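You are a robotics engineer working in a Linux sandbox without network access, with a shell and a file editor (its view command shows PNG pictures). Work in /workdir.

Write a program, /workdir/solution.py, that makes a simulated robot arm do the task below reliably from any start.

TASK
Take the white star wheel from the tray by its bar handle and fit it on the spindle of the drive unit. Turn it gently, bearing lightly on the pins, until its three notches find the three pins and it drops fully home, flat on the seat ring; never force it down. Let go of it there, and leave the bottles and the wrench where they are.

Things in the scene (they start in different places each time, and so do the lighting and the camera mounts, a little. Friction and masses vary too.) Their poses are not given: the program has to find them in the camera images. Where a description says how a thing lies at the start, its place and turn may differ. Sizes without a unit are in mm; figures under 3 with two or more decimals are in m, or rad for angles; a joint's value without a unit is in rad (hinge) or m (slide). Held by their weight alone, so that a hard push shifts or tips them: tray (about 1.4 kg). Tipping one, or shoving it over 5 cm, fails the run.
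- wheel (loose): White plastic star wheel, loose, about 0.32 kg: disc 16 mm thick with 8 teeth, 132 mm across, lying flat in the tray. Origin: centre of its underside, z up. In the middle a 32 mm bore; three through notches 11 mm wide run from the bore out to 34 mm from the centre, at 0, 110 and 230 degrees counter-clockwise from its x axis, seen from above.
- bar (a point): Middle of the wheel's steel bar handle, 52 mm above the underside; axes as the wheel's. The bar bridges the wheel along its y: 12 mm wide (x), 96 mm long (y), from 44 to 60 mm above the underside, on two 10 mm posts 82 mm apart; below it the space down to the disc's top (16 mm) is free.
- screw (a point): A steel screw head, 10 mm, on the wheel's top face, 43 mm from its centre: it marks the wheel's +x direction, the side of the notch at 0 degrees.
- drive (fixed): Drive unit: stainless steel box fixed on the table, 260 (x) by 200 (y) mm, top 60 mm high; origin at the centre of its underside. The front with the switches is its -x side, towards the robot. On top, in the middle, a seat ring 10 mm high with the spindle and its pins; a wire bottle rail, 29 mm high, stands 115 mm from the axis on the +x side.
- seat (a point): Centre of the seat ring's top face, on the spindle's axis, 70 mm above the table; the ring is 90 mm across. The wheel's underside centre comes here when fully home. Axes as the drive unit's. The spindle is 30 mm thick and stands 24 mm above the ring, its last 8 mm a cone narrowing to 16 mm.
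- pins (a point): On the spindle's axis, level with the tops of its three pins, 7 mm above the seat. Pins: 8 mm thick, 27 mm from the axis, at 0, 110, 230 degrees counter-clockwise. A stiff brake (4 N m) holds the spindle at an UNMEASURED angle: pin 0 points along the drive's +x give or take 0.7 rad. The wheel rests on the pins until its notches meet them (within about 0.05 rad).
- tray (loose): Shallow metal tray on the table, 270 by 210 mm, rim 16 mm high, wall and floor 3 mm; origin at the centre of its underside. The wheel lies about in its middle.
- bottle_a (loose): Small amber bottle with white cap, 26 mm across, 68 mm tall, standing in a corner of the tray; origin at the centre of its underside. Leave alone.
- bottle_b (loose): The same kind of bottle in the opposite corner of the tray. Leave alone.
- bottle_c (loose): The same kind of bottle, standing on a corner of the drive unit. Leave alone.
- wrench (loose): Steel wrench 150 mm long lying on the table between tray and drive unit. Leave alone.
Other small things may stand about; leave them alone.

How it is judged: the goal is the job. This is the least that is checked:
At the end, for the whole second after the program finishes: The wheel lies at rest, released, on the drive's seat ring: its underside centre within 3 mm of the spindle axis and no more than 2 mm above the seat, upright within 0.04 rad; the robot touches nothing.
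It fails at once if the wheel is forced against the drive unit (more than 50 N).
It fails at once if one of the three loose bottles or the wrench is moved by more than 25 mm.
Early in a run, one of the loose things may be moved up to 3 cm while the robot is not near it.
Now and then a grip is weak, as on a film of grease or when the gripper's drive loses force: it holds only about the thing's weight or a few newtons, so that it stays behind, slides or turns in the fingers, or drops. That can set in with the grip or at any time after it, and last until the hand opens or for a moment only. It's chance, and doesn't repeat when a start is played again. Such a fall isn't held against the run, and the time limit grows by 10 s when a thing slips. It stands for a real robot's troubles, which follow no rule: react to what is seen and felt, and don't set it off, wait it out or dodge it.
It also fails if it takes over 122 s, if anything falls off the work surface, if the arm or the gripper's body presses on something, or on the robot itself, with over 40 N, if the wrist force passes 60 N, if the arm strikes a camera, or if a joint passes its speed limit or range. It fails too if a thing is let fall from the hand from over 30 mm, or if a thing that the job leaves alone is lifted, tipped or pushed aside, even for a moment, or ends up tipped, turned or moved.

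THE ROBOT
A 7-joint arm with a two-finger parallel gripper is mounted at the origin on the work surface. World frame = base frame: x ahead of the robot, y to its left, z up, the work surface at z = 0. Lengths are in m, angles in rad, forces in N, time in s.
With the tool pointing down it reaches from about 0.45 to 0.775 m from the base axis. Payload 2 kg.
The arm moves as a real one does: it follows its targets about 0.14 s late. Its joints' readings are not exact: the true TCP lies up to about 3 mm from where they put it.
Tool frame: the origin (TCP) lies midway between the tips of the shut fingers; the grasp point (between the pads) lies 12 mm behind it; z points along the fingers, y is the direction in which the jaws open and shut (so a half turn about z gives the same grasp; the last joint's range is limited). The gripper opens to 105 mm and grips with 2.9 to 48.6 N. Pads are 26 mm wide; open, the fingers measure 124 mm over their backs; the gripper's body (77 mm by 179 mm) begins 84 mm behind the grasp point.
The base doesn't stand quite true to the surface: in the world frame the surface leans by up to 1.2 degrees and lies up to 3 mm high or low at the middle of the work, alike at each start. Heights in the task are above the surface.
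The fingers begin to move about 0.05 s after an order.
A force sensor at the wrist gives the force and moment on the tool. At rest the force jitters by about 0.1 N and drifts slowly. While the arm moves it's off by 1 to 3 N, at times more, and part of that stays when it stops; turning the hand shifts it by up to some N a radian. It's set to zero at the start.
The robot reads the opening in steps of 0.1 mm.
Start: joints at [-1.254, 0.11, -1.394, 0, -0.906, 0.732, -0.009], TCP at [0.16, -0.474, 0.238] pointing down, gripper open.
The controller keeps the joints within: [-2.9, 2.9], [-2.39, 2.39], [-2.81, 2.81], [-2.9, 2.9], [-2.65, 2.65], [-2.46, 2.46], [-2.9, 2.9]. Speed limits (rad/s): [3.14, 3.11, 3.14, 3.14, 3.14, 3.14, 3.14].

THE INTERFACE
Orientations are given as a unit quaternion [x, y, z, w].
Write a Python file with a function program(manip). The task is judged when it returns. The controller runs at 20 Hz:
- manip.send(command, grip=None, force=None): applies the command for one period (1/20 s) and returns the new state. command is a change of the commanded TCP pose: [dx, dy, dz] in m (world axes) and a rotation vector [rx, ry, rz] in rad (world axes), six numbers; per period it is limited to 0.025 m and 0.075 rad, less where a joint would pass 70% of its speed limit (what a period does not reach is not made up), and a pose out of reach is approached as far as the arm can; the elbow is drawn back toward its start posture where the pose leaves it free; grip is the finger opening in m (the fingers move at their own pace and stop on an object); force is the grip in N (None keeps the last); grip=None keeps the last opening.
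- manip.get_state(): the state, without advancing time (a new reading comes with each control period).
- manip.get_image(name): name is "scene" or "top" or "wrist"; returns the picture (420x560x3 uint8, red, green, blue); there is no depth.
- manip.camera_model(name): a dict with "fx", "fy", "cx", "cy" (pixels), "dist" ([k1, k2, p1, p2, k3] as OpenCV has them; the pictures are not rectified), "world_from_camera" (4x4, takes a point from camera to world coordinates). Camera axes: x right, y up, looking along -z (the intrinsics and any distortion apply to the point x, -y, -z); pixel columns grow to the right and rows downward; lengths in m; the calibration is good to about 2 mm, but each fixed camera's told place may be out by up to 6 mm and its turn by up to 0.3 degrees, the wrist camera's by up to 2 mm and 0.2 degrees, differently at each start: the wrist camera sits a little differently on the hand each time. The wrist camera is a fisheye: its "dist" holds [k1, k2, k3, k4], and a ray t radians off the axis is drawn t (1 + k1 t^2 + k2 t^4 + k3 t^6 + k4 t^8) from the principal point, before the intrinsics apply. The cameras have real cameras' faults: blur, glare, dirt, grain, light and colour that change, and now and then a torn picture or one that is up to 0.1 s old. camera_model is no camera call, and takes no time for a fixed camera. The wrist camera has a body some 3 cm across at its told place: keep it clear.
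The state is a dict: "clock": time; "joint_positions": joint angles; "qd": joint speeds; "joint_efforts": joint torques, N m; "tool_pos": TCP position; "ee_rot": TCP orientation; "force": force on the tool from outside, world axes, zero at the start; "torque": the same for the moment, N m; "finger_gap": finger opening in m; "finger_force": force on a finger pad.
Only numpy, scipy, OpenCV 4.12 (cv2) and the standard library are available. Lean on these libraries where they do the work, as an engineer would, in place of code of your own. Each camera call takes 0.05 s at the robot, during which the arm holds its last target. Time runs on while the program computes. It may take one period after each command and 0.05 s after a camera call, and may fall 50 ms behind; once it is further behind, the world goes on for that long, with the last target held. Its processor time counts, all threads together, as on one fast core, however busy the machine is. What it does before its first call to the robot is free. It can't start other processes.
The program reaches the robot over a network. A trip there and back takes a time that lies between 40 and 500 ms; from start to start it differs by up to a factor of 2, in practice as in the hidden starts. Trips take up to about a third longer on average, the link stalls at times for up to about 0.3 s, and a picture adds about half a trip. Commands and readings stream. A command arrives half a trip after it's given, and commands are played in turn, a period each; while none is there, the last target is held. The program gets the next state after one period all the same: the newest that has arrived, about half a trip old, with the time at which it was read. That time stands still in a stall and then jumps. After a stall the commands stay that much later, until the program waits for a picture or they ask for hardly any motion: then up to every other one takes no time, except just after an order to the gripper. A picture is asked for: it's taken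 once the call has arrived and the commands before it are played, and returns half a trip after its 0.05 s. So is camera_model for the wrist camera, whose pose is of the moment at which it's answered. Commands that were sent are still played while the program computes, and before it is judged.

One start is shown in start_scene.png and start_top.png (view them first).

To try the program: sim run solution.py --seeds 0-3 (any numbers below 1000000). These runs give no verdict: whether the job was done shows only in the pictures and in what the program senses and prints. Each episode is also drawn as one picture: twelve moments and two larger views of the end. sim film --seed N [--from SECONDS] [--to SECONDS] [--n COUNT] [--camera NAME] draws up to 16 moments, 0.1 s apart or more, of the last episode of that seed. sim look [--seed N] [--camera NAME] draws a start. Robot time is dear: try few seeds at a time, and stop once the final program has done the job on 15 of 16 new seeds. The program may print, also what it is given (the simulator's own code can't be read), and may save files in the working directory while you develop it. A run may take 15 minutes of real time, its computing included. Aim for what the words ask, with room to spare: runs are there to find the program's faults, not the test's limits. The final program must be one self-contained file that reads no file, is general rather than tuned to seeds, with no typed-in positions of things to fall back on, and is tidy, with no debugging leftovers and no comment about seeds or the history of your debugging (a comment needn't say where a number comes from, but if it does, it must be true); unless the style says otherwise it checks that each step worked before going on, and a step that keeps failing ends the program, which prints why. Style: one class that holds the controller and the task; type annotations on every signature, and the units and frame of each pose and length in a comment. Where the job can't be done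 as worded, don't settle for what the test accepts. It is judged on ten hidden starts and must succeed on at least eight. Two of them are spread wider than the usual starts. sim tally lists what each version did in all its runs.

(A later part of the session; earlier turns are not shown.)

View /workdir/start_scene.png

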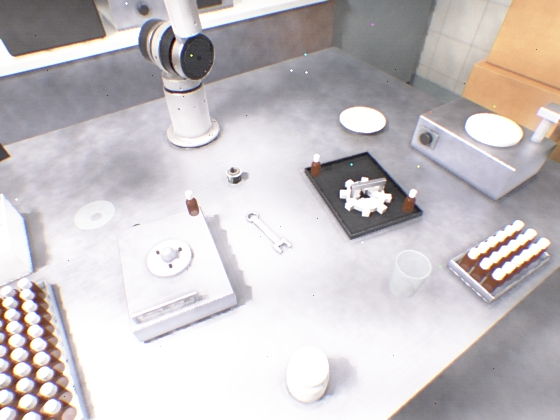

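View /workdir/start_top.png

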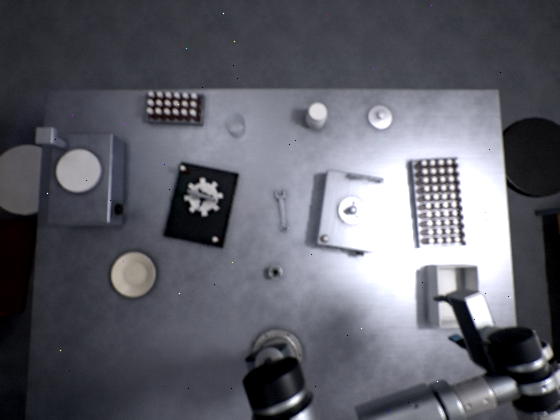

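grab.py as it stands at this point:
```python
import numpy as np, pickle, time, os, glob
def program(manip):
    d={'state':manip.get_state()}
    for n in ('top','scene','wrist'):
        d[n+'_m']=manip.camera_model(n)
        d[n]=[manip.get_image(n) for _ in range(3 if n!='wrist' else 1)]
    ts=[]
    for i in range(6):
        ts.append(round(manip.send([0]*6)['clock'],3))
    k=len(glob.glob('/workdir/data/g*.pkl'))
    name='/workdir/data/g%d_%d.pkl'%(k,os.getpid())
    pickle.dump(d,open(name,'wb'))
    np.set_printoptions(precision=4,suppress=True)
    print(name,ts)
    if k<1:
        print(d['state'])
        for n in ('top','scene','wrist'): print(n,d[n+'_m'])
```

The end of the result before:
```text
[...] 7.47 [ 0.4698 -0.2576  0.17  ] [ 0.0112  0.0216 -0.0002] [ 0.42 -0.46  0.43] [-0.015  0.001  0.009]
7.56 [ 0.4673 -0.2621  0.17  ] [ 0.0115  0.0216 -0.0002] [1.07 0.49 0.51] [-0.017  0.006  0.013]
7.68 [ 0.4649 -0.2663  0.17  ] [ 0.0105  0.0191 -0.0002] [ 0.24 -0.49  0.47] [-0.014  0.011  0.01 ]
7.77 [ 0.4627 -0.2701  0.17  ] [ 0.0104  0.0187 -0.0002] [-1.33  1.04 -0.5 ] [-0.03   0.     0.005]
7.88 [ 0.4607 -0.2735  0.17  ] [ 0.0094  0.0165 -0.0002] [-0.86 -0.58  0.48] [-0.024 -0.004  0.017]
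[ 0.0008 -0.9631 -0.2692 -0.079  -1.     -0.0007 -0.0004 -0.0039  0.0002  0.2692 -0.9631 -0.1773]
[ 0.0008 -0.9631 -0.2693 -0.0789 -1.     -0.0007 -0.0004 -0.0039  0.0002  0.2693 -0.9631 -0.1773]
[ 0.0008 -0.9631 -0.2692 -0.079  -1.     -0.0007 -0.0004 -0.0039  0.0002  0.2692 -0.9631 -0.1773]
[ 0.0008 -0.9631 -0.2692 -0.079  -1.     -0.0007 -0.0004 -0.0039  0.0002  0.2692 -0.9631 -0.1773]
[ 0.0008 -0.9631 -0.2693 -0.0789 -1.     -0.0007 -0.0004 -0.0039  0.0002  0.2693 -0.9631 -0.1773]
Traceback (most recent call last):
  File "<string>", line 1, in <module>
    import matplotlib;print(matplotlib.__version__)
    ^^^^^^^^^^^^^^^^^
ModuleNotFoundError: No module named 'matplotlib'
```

```bash
cd /workdir; cat > vis.py <<'E'
from __future__ import annotations

from typing import Any, Callable

import cv2
import numpy as np
from scipy.optimize import least_squares
from scipy.spatial.transform import Rotation

Array = np.ndarray
Pose = np.ndarray  # 4x4, translation in m; a_from_b takes points of frame b to frame a
View = dict[str, Any]  # a camera model, plus "gray" (the picture) and "rows" (how many are unobstructed)
Edges = np.ndarray  # N x 6 in a thing's frame: point (m), unit normal from its bright to its dark side

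# Wheel, m, in its own frame (origin at the centre of its underside).
DISC_TOP = 0.016
TOOTH_TIP, TOOTH_HALF_WIDTH, TOOTH_ROOT = 0.066, 0.008, 0.050
NOTCH_END, NOTCH_HALF_WIDTH = 0.034, 0.0055
BAR_TOP, BAR_BOTTOM, BAR_HALF_WIDTH, BAR_HALF_LENGTH = 0.060, 0.044, 0.006, 0.048
SCREW_OFFSET, SCREW_RADIUS = 0.043, 0.005
KEY_ANGLES = np.radians([0.0, 110.0, 230.0])  # rad about z, of the notches and of the pins alike

# Drive unit, m, in the seat frame (origin at the centre of the ring's top face, x towards pin 0).
SEAT_HEIGHT = 0.070  # above the table
RING_RADIUS, RING_HEIGHT = 0.045, 0.010
BOX_HALF_LENGTH, BOX_HALF_WIDTH = 0.130, 0.100
PIN_CIRCLE, PIN_RADIUS, PIN_TOP = 0.027, 0.004, 0.007
SPINDLE_TOP = 0.024
TRAY_FLOOR = 0.003  # m above the table

WRIST_ROWS = 238  # the wrist camera's bracket and the fingers fill the picture below this row


def pose(position: Any = (0.0, 0.0, 0.0), rotvec: Any = (0.0, 0.0, 0.0)) -> Pose:
    """Pose from a position (m) and a rotation vector (rad), both in the parent frame."""
    result = np.eye(4)
    result[:3, :3] = cv2.Rodrigues(np.asarray(rotvec, float))[0]
    result[:3, 3] = position
    return result


def turn(yaw: float) -> Pose:
    """Rotation by yaw (rad) about z."""
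    return pose(rotvec=(0.0, 0.0, yaw))


def yaw_of(frame: Pose) -> float:
    """Heading (rad) of a frame's x axis in its parent frame."""
    return float(np.arctan2(frame[1, 0], frame[0, 0]))


def tilt_of(frame: Pose) -> float:
    """Angle (rad) between a frame's z axis and its parent's."""
    return float(np.arccos(np.clip(frame[2, 2], -1.0, 1.0)))


def wrap(angle: float) -> float:
    """The same angle (rad) within -pi..pi."""
    return (angle + np.pi) % (2 * np.pi) - np.pi


def moved(edges: Edges, frame: Pose) -> Edges:
    """Edges given in a frame, expressed in its parent frame."""
    return np.hstack([edges[:, :3] @ frame[:3, :3].T + frame[:3, 3], edges[:, 3:] @ frame[:3, :3].T])


def line(start: tuple[float, float], end: tuple[float, float], height: float, count: int) -> Edges:
    """A level straight edge (m, thing's frame) with its dark side on the right."""
    points = np.linspace(start, end, count)
    along = (points[-1] - points[0]) / np.linalg.norm(points[-1] - points[0])
    return np.column_stack([points, np.tile([height, along[1], -along[0], 0.0], (count, 1))])


def arc(centre_x: float, radius: float, height: float, angles: Array, dark_inside: bool = False) -> Edges:
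    """A level circular edge (m, thing's frame) about a point on the x axis, at the given angles (rad)."""
    radial = np.column_stack([np.cos(angles), np.sin(angles), np.zeros_like(angles)])
    return np.hstack([radius * radial + [centre_x, 0.0, height], -radial if dark_inside else radial])


def around(count: int) -> Array:
    """Angles (rad) spread evenly over a full turn."""
    return np.arange(count) * 2 * np.pi / count


def copies(parts: list[Edges], angles: Array) -> Edges:
    """The parts repeated at the given angles (rad) about z."""
    return np.vstack([moved(np.vstack(parts), turn(angle)) for angle in angles])


TEETH = copies([line((0.054, -TOOTH_HALF_WIDTH), (0.063, -TOOTH_HALF_WIDTH), DISC_TOP, 4),
                line((TOOTH_TIP, -0.005), (TOOTH_TIP, 0.005), DISC_TOP, 5),
                line((0.063, TOOTH_HALF_WIDTH), (0.054, TOOTH_HALF_WIDTH), DISC_TOP, 4)], around(8) + np.pi / 8)
OUTLINE = np.vstack([TEETH, copies([arc(0.0, TOOTH_ROOT, DISC_TOP, np.linspace(-0.15, 0.15, 4))], around(8))])
NOTCHES = copies([line((0.020, NOTCH_HALF_WIDTH), (0.032, NOTCH_HALF_WIDTH), DISC_TOP, 6),
                  line((NOTCH_END, 0.003), (NOTCH_END, -0.003), DISC_TOP, 4),
                  line((0.032, -NOTCH_HALF_WIDTH), (0.020, -NOTCH_HALF_WIDTH), DISC_TOP, 6)], KEY_ANGLES)
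SCREW = arc(SCREW_OFFSET, SCREW_RADIUS, DISC_TOP + 0.002, around(10), dark_inside=True)
BAR = copies([line((BAR_HALF_WIDTH, -0.045), (BAR_HALF_WIDTH, 0.045), BAR_TOP, 22),
              line((0.004, BAR_HALF_LENGTH), (-0.004, BAR_HALF_LENGTH), BAR_TOP, 5)], around(2))
RING = arc(0.0, RING_RADIUS, 0.0, around(90))
PINS = copies([arc(PIN_CIRCLE, PIN_RADIUS, PIN_TOP, around(14), dark_inside=True)], KEY_ANGLES)
BOX = copies([line((BOX_HALF_LENGTH, -BOX_HALF_WIDTH), (BOX_HALF_LENGTH, BOX_HALF_WIDTH), -RING_HEIGHT, 50),
              line((BOX_HALF_LENGTH, BOX_HALF_WIDTH), (-BOX_HALF_LENGTH, BOX_HALF_WIDTH), -RING_HEIGHT, 65)],
             around(2))


def project(view: View, points: Array) -> Array:
    """Pixels (column, row) at which world points (m, last axis) are drawn."""
    camera = view["world_from_camera"]
    x, y, z = np.moveaxis((points - camera[:3, 3]) @ camera[:3, :3] * [1.0, -1.0, -1.0], -1, 0)
    if len(view["dist"]) == 4:
        off_axis = np.maximum(np.hypot(x, y), 1e-9)
        angle = np.arctan2(off_axis, z)
        scale = angle * np.polyval([*view["dist"][::-1], 1.0], angle**2) / off_axis
        u, v = x * scale, y * scale
    else:
        k1, k2, p1, p2, k3 = view["dist"]
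        x, y = x / z, y / z
        r2 = np.minimum(x * x + y * y, 1.5)  # the polynomial folds back far outside the picture
        scale = np.polyval([k3, k2, k1, 1.0], r2)
        u = x * scale + 2 * p1 * x * y + p2 * (r2 + 2 * x * x)
        v = y * scale + 2 * p2 * x * y + p1 * (r2 + 2 * y * y)
    return np.stack([view["fx"] * u + view["cx"], view["fy"] * v + view["cy"]], -1)


def sample(view: View, pixels: Array) -> Array:
    """Log brightness at a grid of pixels; NaN where the camera has no clear view."""
    return cv2.remap(view["gray"][:view["rows"]], pixels.astype(np.float32), None, cv2.INTER_LINEAR,
                     borderValue=float("nan"))


def make_view(model: dict[str, Any], image: Array, rows: int) -> View:
    """A picture freed of hot pixels, as log brightness, with its camera model."""
    gray = cv2.medianBlur(cv2.cvtColor(image, cv2.COLOR_RGB2GRAY), 3).astype(np.float32)
    return {**model, "gray": cv2.GaussianBlur(np.log(gray + 12.0), (0, 0), 0.6), "rows": rows}


def grid(centre: Array, half_x: float, half_y: float, cell: float) -> Array:
    """Level grid of world points (m) about a centre; its first axis runs along x, its second along y."""
    x, y = np.meshgrid(np.arange(-half_x, half_x, cell), np.arange(-half_y, half_y, cell), indexing="ij")
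    return np.stack([x, y, np.zeros_like(x)], -1) + centre


def match(view: View, plane: Array, shapes: list[Edges]) -> Array:
    """For each shape, how well it lies on the picture's edges when shifted to each point of a grid.

    The shapes are given in the world frame, placed at the middle of the grid.
    """
    cell = plane[1, 0, 0] - plane[0, 0, 0]  # m
    middle = plane[plane.shape[0] // 2, plane.shape[1] // 2]  # m, world
    eye = view["world_from_camera"][:3, 3]  # m, world
    flat = cv2.GaussianBlur(sample(view, project(view, plane)), (0, 0), 0.9)
    gx, gy = (np.nan_to_num(g) for g in np.gradient(flat))
    strength = gx * gx + gy * gy
    strength += max(4 * np.median(strength), 0.004**2)
    # Doubling the gradient's angle makes an edge count alike whichever side of it is brighter.
    field = [(gx * gx - gy * gy) / strength, 2 * gx * gy / strength]
    scores = []
    for shape in shapes:
        rays = shape[:, :3] - eye
        on_plane = eye + rays * (middle[2] - eye[2]) / rays[:, 2:]
        cells = np.rint((on_plane - middle)[:, :2] / cell).astype(int)
        reach = np.abs(cells).max()
        doubled = 2 * np.arctan2(shape[:, 4], shape[:, 3])
        score = 0.0
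        for channel, weights in zip(field, (np.cos(doubled), np.sin(doubled))):
            kernel = np.zeros((2 * reach + 1, 2 * reach + 1), np.float32)
            np.add.at(kernel, tuple((cells + reach).T), weights / len(shape))
            score = score + cv2.filter2D(channel, -1, kernel, borderType=cv2.BORDER_CONSTANT)
        scores.append(score)
    return np.array(scores)


def nearest_edges(view: View, edges: Edges, reach: float, signed: Array) -> tuple[Array, Array, Array]:
    """Look up to reach (px) across each world edge point for the edge in the picture.

    Returns the pixels found, the unit normals in the picture, and weights 0..1 (NaN: out of view).
    Edges marked as signed count only with their dark side where it is expected.
    """
    pixels = project(view, edges[:, :3])
    normals = project(view, edges[:, :3] + 0.001 * edges[:, 3:]) - pixels
    normals /= np.linalg.norm(normals, axis=1, keepdims=True)
    steps = np.arange(-reach - 1.0, reach + 1.01, 0.5)  # px
    across = pixels[:, None] + steps[:, None] * normals[:, None]
    sideways = normals[:, None, ::-1] * [1.0, -1.0]
    profile = sum(sample(view, across + side * sideways) for side in (-1.0, 0.0, 1.0)) / 3
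    hidden = np.isnan(profile).any(axis=1)
    # Edges are placed on linear brightness: the logarithm would pull them towards their dark side.
    profile = np.exp(np.nan_to_num(profile))
    slope = (profile[:, :-2] - profile[:, 2:]) / profile.mean(axis=1, keepdims=True)
    slope = np.where(signed[:, None], np.maximum(slope, 0.0), np.abs(slope))
    peaks = (slope[:, 1:-1] >= slope[:, :-2]) & (slope[:, 1:-1] > slope[:, 2:])
    merit = peaks * slope[:, 1:-1] * np.exp(-0.5 * (steps[2:-2] / reach) ** 2)
    best, rows = merit.argmax(axis=1), np.arange(len(edges))
    before, peak, after = (slope[rows, best + k] for k in range(3))
    offset = steps[best + 2] + 0.25 * np.clip((after - before) / np.maximum(2 * peak - before - after, 1e-9), -1, 1)
    weights = (merit[rows, best] > 0) * peak**2 / (peak**2 + 0.015**2)
    return pixels + offset[:, None] * normals, normals, np.where(hidden, np.nan, weights)


def support(view: View, edges: Edges, signed: Array) -> float:
    """Share (0..1) of the world edge points in view that have an edge in the picture within about a pixel."""
    found, _, weights = nearest_edges(view, edges, 2.5, signed)
    miss = np.linalg.norm(found - project(view, edges[:, :3]), axis=1)  # px
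    return float(np.nansum(weights * np.exp(-0.5 * miss**2)) / max(np.isfinite(weights).sum(), len(edges) / 4, 1))


def fit(view: View, start: Pose, visible: Callable[[Pose], tuple[Edges, Array]], spread: Any,
        reaches: tuple[float, ...] = (7.0, 5.0, 3.0, 2.0)) -> tuple[Pose, float]:
    """Refine a thing's world pose on the edges of a picture; returns the pose and its support.

    visible gives the thing's edges, and which are signed, for the camera's pose in the thing's frame.
    spread is how far the pose may plausibly be from start: x, y, z (m) and turns (rad), thing's frame.
    """
    spread = np.asarray(spread, float)
    change = np.zeros(6)
    current = start
    for reach in reaches:
        edges, signed = visible(np.linalg.inv(current) @ view["world_from_camera"])
        found, normals, weights = nearest_edges(view, moved(edges, current), reach, signed)
        weights = np.nan_to_num(weights)

        def misses(scaled: Array) -> Array:
            points = moved(edges, start @ pose(*np.split(scaled * spread, 2)))[:, :3]
            return np.r_[weights * ((project(view, points) - found) * normals).sum(axis=1), 0.5 * scaled]

        change = least_squares(misses, change, loss="soft_l1", f_scale=reach / 6, max_nfev=6).x
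        current = start @ pose(*np.split(change * spread, 2))
    edges, signed = visible(np.linalg.inv(current) @ view["world_from_camera"])
    return current, support(view, moved(edges, current), signed)


def unobstructed(edges: Edges, eye: Array) -> Edges:
    """Those of the disc's edges that the bar does not hide from an eye (m, wheel frame)."""
    rays = eye - edges[:, :3]
    low, high = (edges[:, :3] + rays * (z - edges[:, 2:3]) / rays[:, 2:] for z in (BAR_BOTTOM, BAR_TOP))
    margin = 0.002  # m
    return edges[(np.minimum(low[:, 0], high[:, 0]) > BAR_HALF_WIDTH + margin)
                 | (np.maximum(low[:, 0], high[:, 0]) < -BAR_HALF_WIDTH - margin)
                 | (np.minimum(abs(low[:, 1]), abs(high[:, 1])) > BAR_HALF_LENGTH + margin)]


def silhouette(edges: Edges, eye: Array) -> Edges:
    """Those top edges whose side face is turned away from an eye (m, wheel frame), or seen edge-on."""
    rays = eye - edges[:, :3]
    return edges[(rays * edges[:, 3:]).sum(axis=1) < 0.04 * np.linalg.norm(rays, axis=1)]


def wheel_edges(wheel_from_camera: Pose) -> tuple[Edges, Array]:
    """The wheel's sharp edges as a camera sees them; only the notches have a certain dark side."""
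    eye = wheel_from_camera[:3, 3]
    notches = unobstructed(silhouette(NOTCHES, eye), eye)
    edges = np.vstack([notches, unobstructed(silhouette(TEETH, eye), eye), silhouette(BAR, eye)])
    return edges, np.arange(len(edges)) < len(notches)


def seat_edges(_seat_from_camera: Pose) -> tuple[Edges, Array]:
    """The ring and the pins, all in sight from above; the ring is bright and the pins are dark."""
    edges = np.vstack([RING, PINS])
    return edges, np.ones(len(edges), bool)
E
cat > t1.py <<'E'
from vis import *
import pickle,glob,time
np.set_printoptions(precision=4,suppress=True,linewidth=200)
def draw(img,view,E,c,z):
    pl=grid(np.r_[c[:2],z],.08,.08,.0004)
    im=img.copy(); im=np.clip(im*(230/np.percentile(im[40:220,200:360],99)),0,255).astype('u1')
    p=project(view,np.r_[c[:2],z]);x0,y0=int(p[0])-100,int(p[1])-100
    im=cv2.warpAffine(im,np.array([[2,0,-2*x0],[0,2,-2*y0]],'f4'),(400,400),flags=cv2.INTER_CUBIC)
    for q in project(view,E[:,:3]): cv2.circle(im,tuple(np.rint((q-[x0,y0])*2).astype(int)),1,(255,0,0),-1)
    return im
if __name__=='__main__':
  rows=[];avg=[]
  for f in sorted(glob.glob('data/v_*.pkl')):
    d=pickle.load(open(f,'rb'));r=[]
    for nm,c,img,cm,s in d['views']:
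        t=time.time();v=make_view(cm,img,WRIST_ROWS)
        z=.07 if nm=='ring' else .003
        pl=grid(np.r_[c[:2],z+(0 if nm=='ring' else .016)],.11,.11,.00125);mid=pl[pl.shape[0]//2,pl.shape[1]//2]
        if nm=='ring':
            S=match(v,pl,[moved(RING,pose(mid))]);k,i,j=np.unravel_index(S.argmax(),S.shape)
            T,_=fit(v,pose(pl[i,j]),lambda c:(RING,np.ones(90,bool)),[.005,.005,.005,1e-4,1e-4,1e-4])
            ys=around(120);sc=[support(v,moved(PINS,T@turn(y)),np.ones(len(PINS),bool)) for y in ys]
            T,q=fit(v,T@turn(ys[np.argmax(sc)]),seat_edges,[.005,.005,.005,1e-4,1e-4,.1],(3,2));E=seat_edges(0)[0]
            sc=np.array(sc);ex=[sc.max(),sc[np.abs(wrap(ys-ys[sc.argmax()]))>.5].max()]
        else:
            ys=np.arange(9)*np.pi/36
            S=match(v,pl,[moved(OUTLINE,pose(mid-[0,0,.016])@turn(y)) for y in ys]);k,i,j=np.unravel_index(S.argmax(),S.shape)
            T,_=fit(v,pose(pl[i,j]-[0,0,.016])@turn(ys[k]),lambda c:(TEETH,np.zeros(len(TEETH),bool)),[.005,.005,.01,1e-4,1e-4,.1])
            sc=[]
            for y in around(8):
                W=T@turn(y);eye=(np.linalg.inv(W)@cm['world_from_camera'])[:3,3]
                N=unobstructed(np.vstack([NOTCHES,SCREW]),eye)
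                sc.append((support(v,moved(N,W),np.ones(len(N),bool)),support(v,moved(BAR,W),np.zeros(len(BAR),bool))))
            ex=np.array(sc).T.round(2).ravel()
            T,q=fit(v,T@turn(around(8)[np.sum(sc,1).argmax()]),wheel_edges,[.005,.005,.01,.1,.1,.1],(4,3,2));E=wheel_edges(np.linalg.inv(T)@cm['world_from_camera'])[0]
            g=grid(np.array([0,0,.016]),.075,.075,.00015)@T[:3,:3].T+T[:3,3];a=np.exp(sample(v,project(v,g)));avg.append(np.nan_to_num(a/np.nanpercentile(a,90)))
        print(nm,T[:3,3],T[:2,2],round(yaw_of(T),3),round(q,2),round(S.max(),2),np.round(ex,2),round(time.time()-t,2))
        r.append(draw(img,v,moved(E,T),T[:3,3],z))
    rows.append(np.hstack(r))
  cv2.imwrite('pics/a.png',np.vstack(rows)[...,::-1])
  a=np.mean(avg,0);cv2.imwrite('pics/b.png',np.clip(a*230,0,255).astype('u1'));np.save('data/avg.npy',a)
E
python3 t1.py
```

View /workdir/pics/a.png

View /workdir/pics/b.png

```text
ring [ 0.5487 -0.2428  0.0683] [ 0. -0.] 0.283 0.91 0.97 [0.77 0.45] 0.06
ring [ 0.5447 -0.2445  0.0677] [-0. -0.] 0.279 0.94 0.98 [0.85 0.45] 0.06
wheel [0.5345 0.2836 0.0075] [-0.0083 -0.0217] 0.294 0.73 0.83 [0.28 0.02 0.07 0.14 0.08 0.08 0.04 0.03 0.59 0.23 0.2  0.26 0.59 0.23 0.2  0.26] 0.21
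wheel [0.5327 0.2852 0.0027] [-0.0026  0.0104] 0.293 0.88 0.85 [0.81 0.09 0.15 0.15 0.17 0.15 0.09 0.07 0.65 0.26 0.26 0.25 0.65 0.26 0.26 0.25] 0.15
wheel [0.5358 0.2882 0.0076] [-0.0299  0.0215] 0.29 0.71 0.79 [0.32 0.03 0.05 0.08 0.02 0.05 0.02 0.04 0.47 0.25 0.29 0.2  0.47 0.25 0.29 0.2 ] 0.14
ring [ 0.4959 -0.2395  0.0652] [-0. -0.] -0.035 0.91 0.93 [0.79 0.52] 0.06
ring [ 0.4926 -0.2421  0.0655] [-0.  0.] -0.038 0.93 0.93 [0.88 0.59] 0.06
wheel [0.552  0.1734 0.0032] [-0.033   0.0077] 1.594 0.88 0.92 [0.14 0.04 0.63 0.09 0.11 0.15 0.08 0.2  0.28 0.28 0.62 0.36 0.28 0.28 0.62 0.36] 0.13
wheel [0.5503 0.1754 0.003 ] [-0.0376  0.001 ] 1.591 0.87 0.92 [0.13 0.06 0.75 0.2  0.2  0.16 0.11 0.22 0.25 0.26 0.61 0.26 0.25 0.26 0.61 0.26] 0.13
wheel [0.553  0.1782 0.0028] [-0.0176 -0.0084] 1.593 0.89 0.91 [0.26 0.09 0.83 0.18 0.24 0.12 0.09 0.18 0.3  0.28 0.65 0.28 0.3  0.28 0.65 0.28] 0.14
ring [0.5044 0.214  0.0638] [ 0. -0.] -0.336 0.89 0.84 [0.72 0.49] 0.06
ring [0.5003 0.2081 0.0642] [-0.  0.] -0.34 0.88 0.9 [0.66 0.55] 0.06
wheel [ 0.5528 -0.1157  0.0034] [-0.0039  0.0082] 0.396 0.89 0.75 [0.87 0.13 0.26 0.17 0.1  0.24 0.16 0.13 0.55 0.25 0.31 0.25 0.55 0.25 0.31 0.25] 0.13
wheel [ 0.5547 -0.1118  0.0035] [-0.0057  0.0221] 0.397 0.85 0.78 [0.87 0.09 0.32 0.16 0.1  0.16 0.17 0.13 0.59 0.25 0.37 0.32 0.59 0.25 0.37 0.32] 0.14
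wheel [ 0.5601 -0.1131  0.0036] [-0.0245 -0.0045] 0.397 0.82 0.78 [0.91 0.17 0.16 0.17 0.13 0.14 0.17 0.15 0.63 0.32 0.31 0.3  0.63 0.32 0.31 0.3 ] 0.13
ring [0.4732 0.2136 0.0639] [-0. -0.] -0.446 0.92 0.92 [0.73 0.52] 0.06
ring [0.4709 0.2102 0.0643] [-0.  0.] -0.448 0.91 0.94 [0.75 0.46] 0.06
wheel [ 0.5969 -0.3372  0.0066] [-0.0356  0.0192] 0.943 0.85 0.91 [0.03 0.6  0.03 0.19 0.16 0.07 0.14 0.14 0.29 0.54 0.21 0.33 0.29 0.54 0.21 0.33] 0.13
wheel [ 0.5988 -0.3353  0.006 ] [-0.0356  0.0059] 0.942 0.85 0.92 [0.09 0.79 0.08 0.11 0.2  0.11 0.24 0.09 0.25 0.43 0.31 0.25 0.25 0.43 0.31 0.25] 0.13
wheel [ 0.6012 -0.3372  0.0064] [-0.0252 -0.0093] 0.942 0.82 0.91 [0.04 0.76 0.08 0.19 0.14 0.09 0.09 0.22 0.25 0.36 0.24 0.15 0.25 0.36 0.24 0.15] 0.14
```

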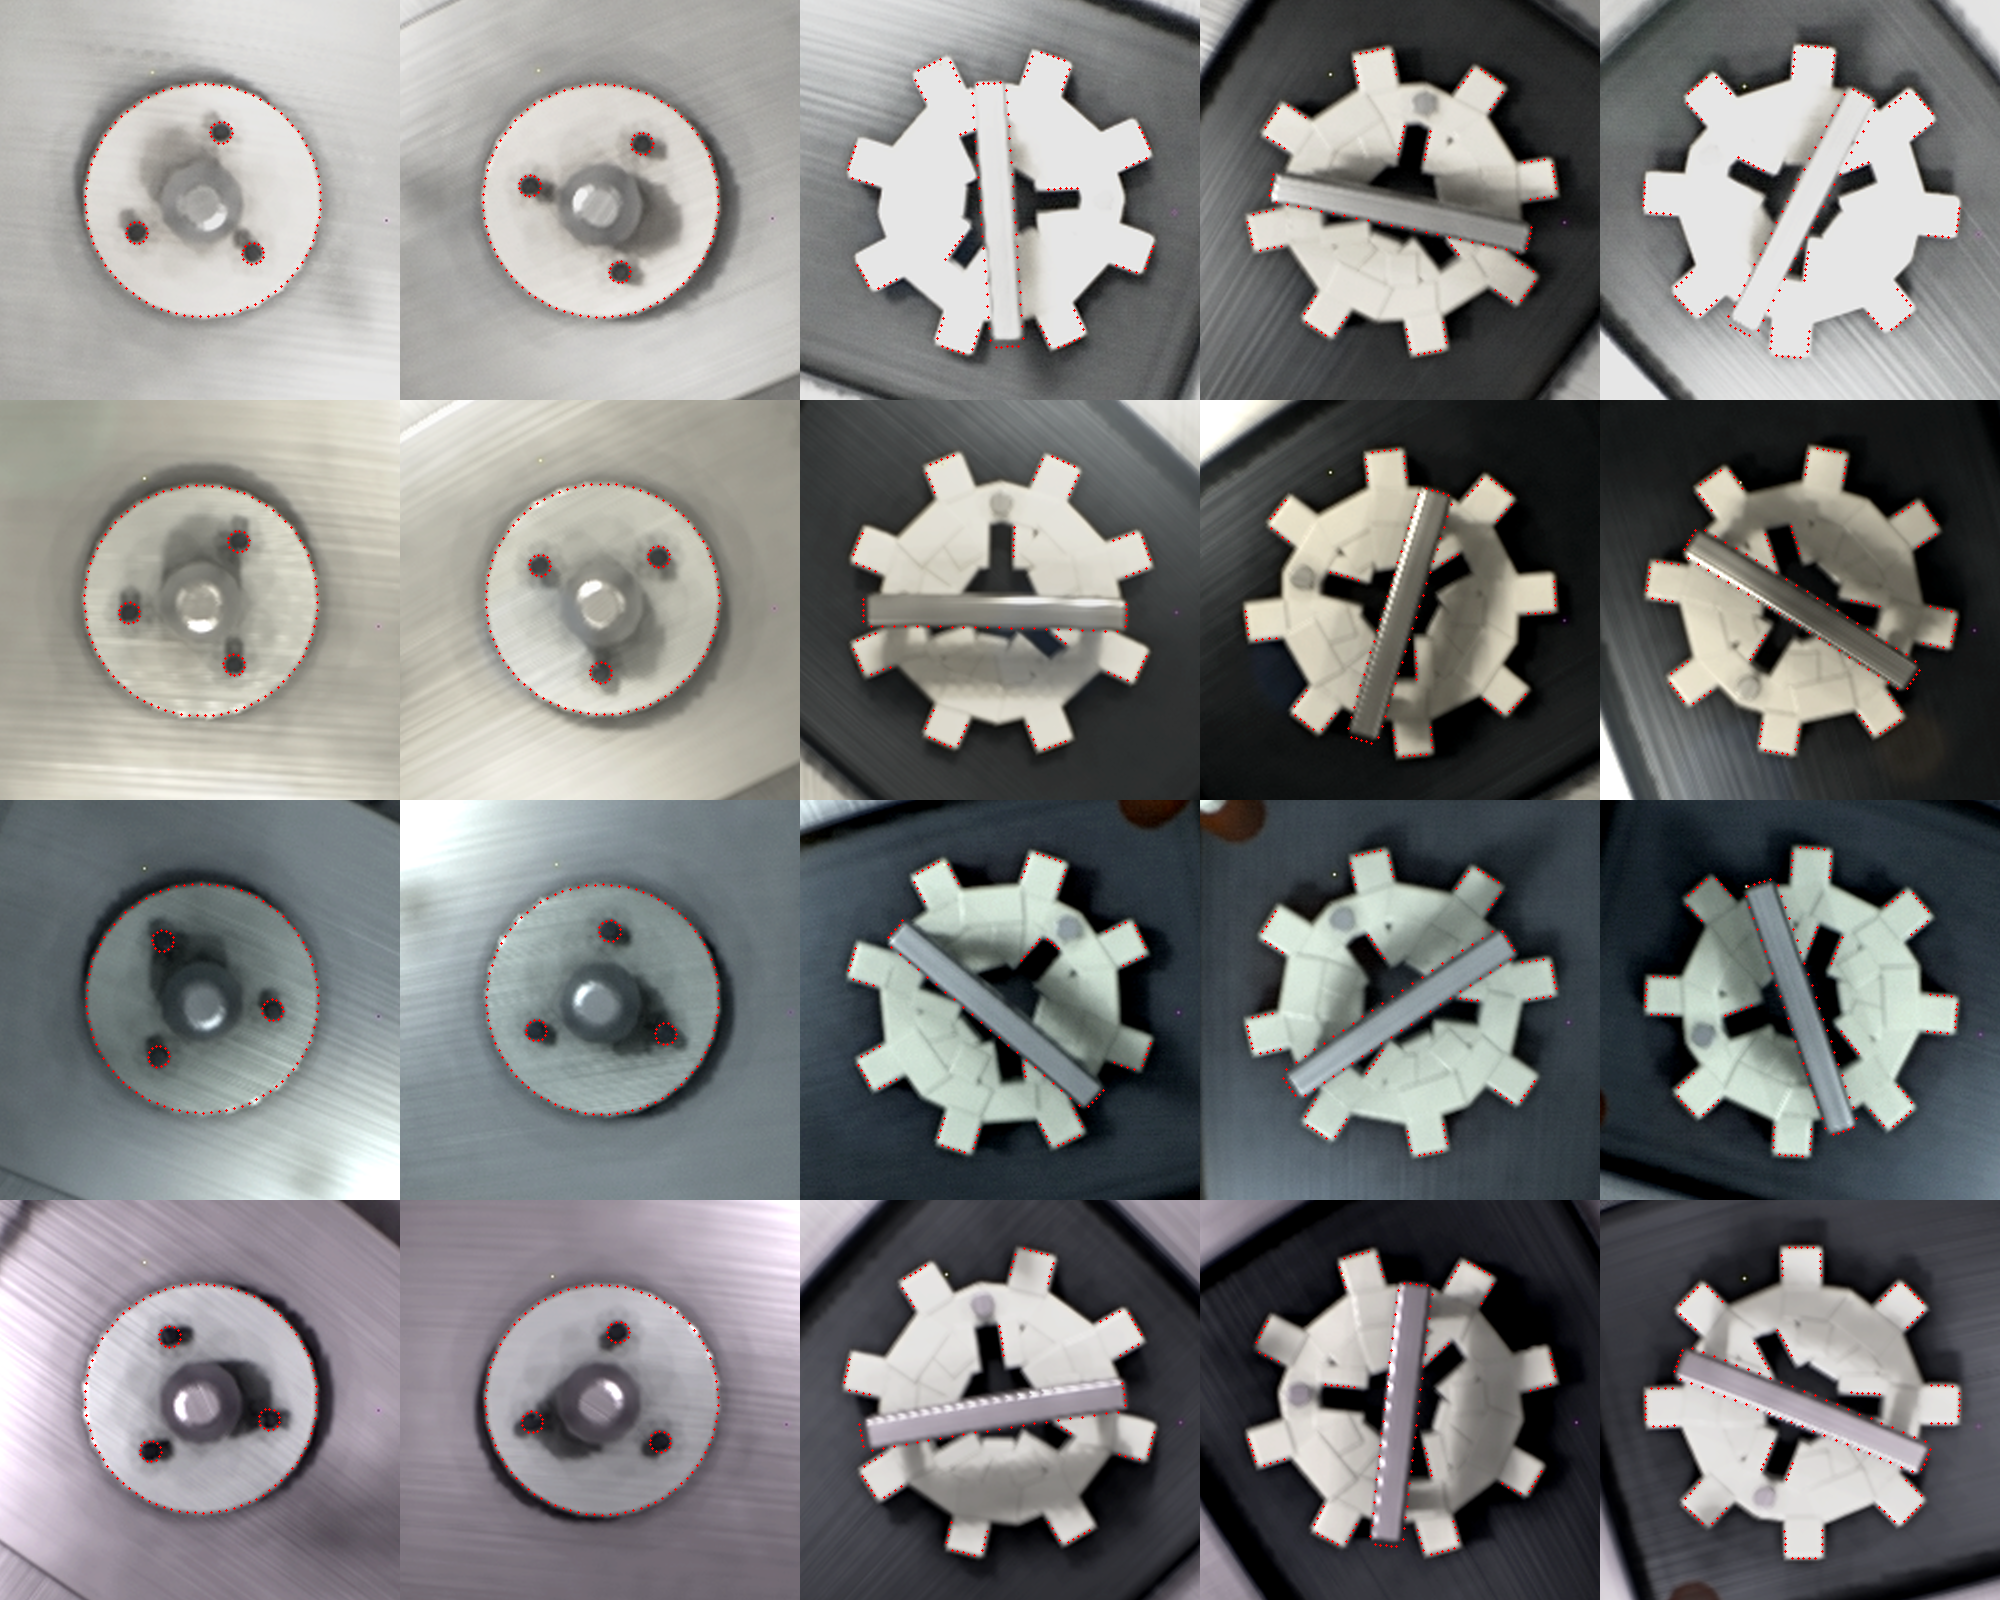

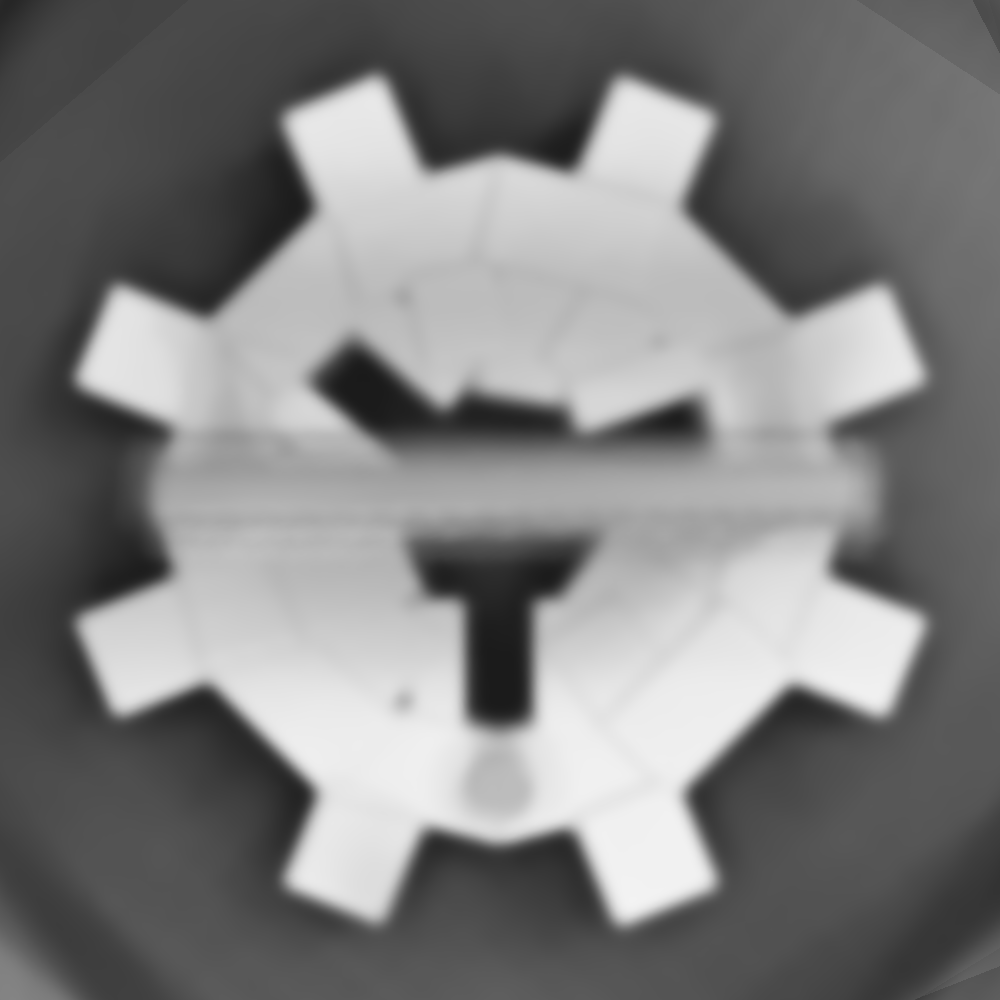

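```bash
cd /workdir; cat > t2.py <<'E'
from vis import *
import pickle,glob,time
np.set_printoptions(precision=3,suppress=True,linewidth=200)
def peaks(S,plane,n):
    S=S.copy();out=[]
    for _ in range(n):
        i,j=np.unravel_index(S.argmax(),S.shape);out.append((plane[i,j],S[i,j],i,j));S[np.linalg.norm(plane-plane[i,j],axis=-1)<.06]=-9
    return out
def loosen(S,n): return cv2.GaussianBlur(cv2.dilate(S,np.ones((n,n))),(0,0),1)
for f in sorted(glob.glob('data/g*.pkl'),key=lambda f:int(f[6:].split('_')[0])):
    d=pickle.load(open(f,'rb'));t=time.time()
    vs=[make_view(d[c+'_m'],d[c][0],420) for c in('top','scene')]
    pl=grid(np.array([.55,0,.07]),.4,.6,.003);mid=pose(pl[pl.shape[0]//2,pl.shape[1]//2])
    ring=sum(loosen(match(v,pl,[moved(RING,mid)])[0],3) for v in vs)/2
    pins=sum(loosen(match(v,pl,[moved(PINS,mid@turn(y)) for y in around(36)[:12]]).max(0),3) for v in vs)/2
    t1=time.time()-t
    pl=grid(np.array([.55,0,.07]),.4,.6,.003)
    ys=np.arange(-.8,.81,.04)
    box=sum(np.array([loosen(s,3) for s in match(v,pl,[moved(BOX,mid@turn(y)) for y in ys])]) for v in vs)/2
    S=ring+box.max(0)+pins
    print([(p[:2],round(float(s),2),np.array([ring[i,j],box[:,i,j].max(),pins[i,j]]),round(float(ys[box[:,i,j].argmax()]),2)) for p,s,i,j in peaks(S,pl,2)],round(t1,2),round(time.time()-t,2))
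E
python3 t2.py | sed 's/array//g;s/, dtype=float32//g'
```

```text
[(([ 0.495, -0.237]), 1.72, ([0.872, 0.574, 0.278]), -0.24), (([0.546, 0.168]), 1.08, ([0.145, 0.62 , 0.312]), -0.68)] 0.24 0.93
[(([0.507, 0.213]), 1.37, ([0.619, 0.519, 0.23 ]), 0.28), (([ 0.522, -0.111]), 1.02, ([0.256, 0.615, 0.146]), -0.24)] 0.23 0.93
[(([0.477, 0.21 ]), 1.51, ([0.758, 0.516, 0.236]), 0.04), (([ 0.597, -0.327]), 1.11, ([0.211, 0.648, 0.254]), 0.04)] 0.25 1.04
[(([ 0.546, -0.243]), 1.72, ([0.928, 0.563, 0.226]), -0.28), (([0.504, 0.258]), 0.95, ([0.195, 0.551, 0.206]), -0.12)] 0.25 0.97
[(([ 0.585, -0.219]), 1.52, ([0.728, 0.588, 0.207]), -0.24), (([0.492, 0.303]), 1.0, ([0.246, 0.472, 0.281]), 0.32)] 0.25 1.0
[(([0.465, 0.207]), 1.47, ([0.813, 0.447, 0.21 ]), -0.16), (([ 0.597, -0.258]), 0.99, ([0.13 , 0.585, 0.27 ]), -0.76)] 0.26 0.99
[(([0.504, 0.258]), 1.66, ([0.876, 0.55 , 0.229]), -0.16), (([ 0.444, -0.174]), 0.92, ([0.126, 0.612, 0.187]), 0.16)] 0.23 0.9
[(([ 0.534, -0.237]), 1.32, ([0.617, 0.501, 0.204]), -0.08), (([0.525, 0.285]), 0.92, ([0.3  , 0.426, 0.198]), -0.04)] 0.23 0.91
[(([ 0.561, -0.309]), 1.12, ([0.175, 0.661, 0.282]), 0.2), (([0.561, 0.258]), 1.07, ([0.368, 0.472, 0.23 ]), 0.16)] 0.23 0.91
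[(([ 0.51 , -0.177]), 1.78, ([0.838, 0.579, 0.362]), 0.16), (([0.57 , 0.135]), 1.07, ([0.261, 0.572, 0.239]), -0.2)] 0.23 0.91
[(([0.465, 0.285]), 1.02, ([0.259, 0.59 , 0.175]), -0.48), (([0.513, 0.249]), 0.9, ([0.183, 0.517, 0.203]), -0.52)] 0.23 0.96
[(([ 0.591, -0.246]), 1.69, ([0.892, 0.528, 0.27 ]), -0.24), (([0.543, 0.114]), 0.97, ([0.245, 0.41 , 0.319]), 0.28)] 0.24 0.98
```

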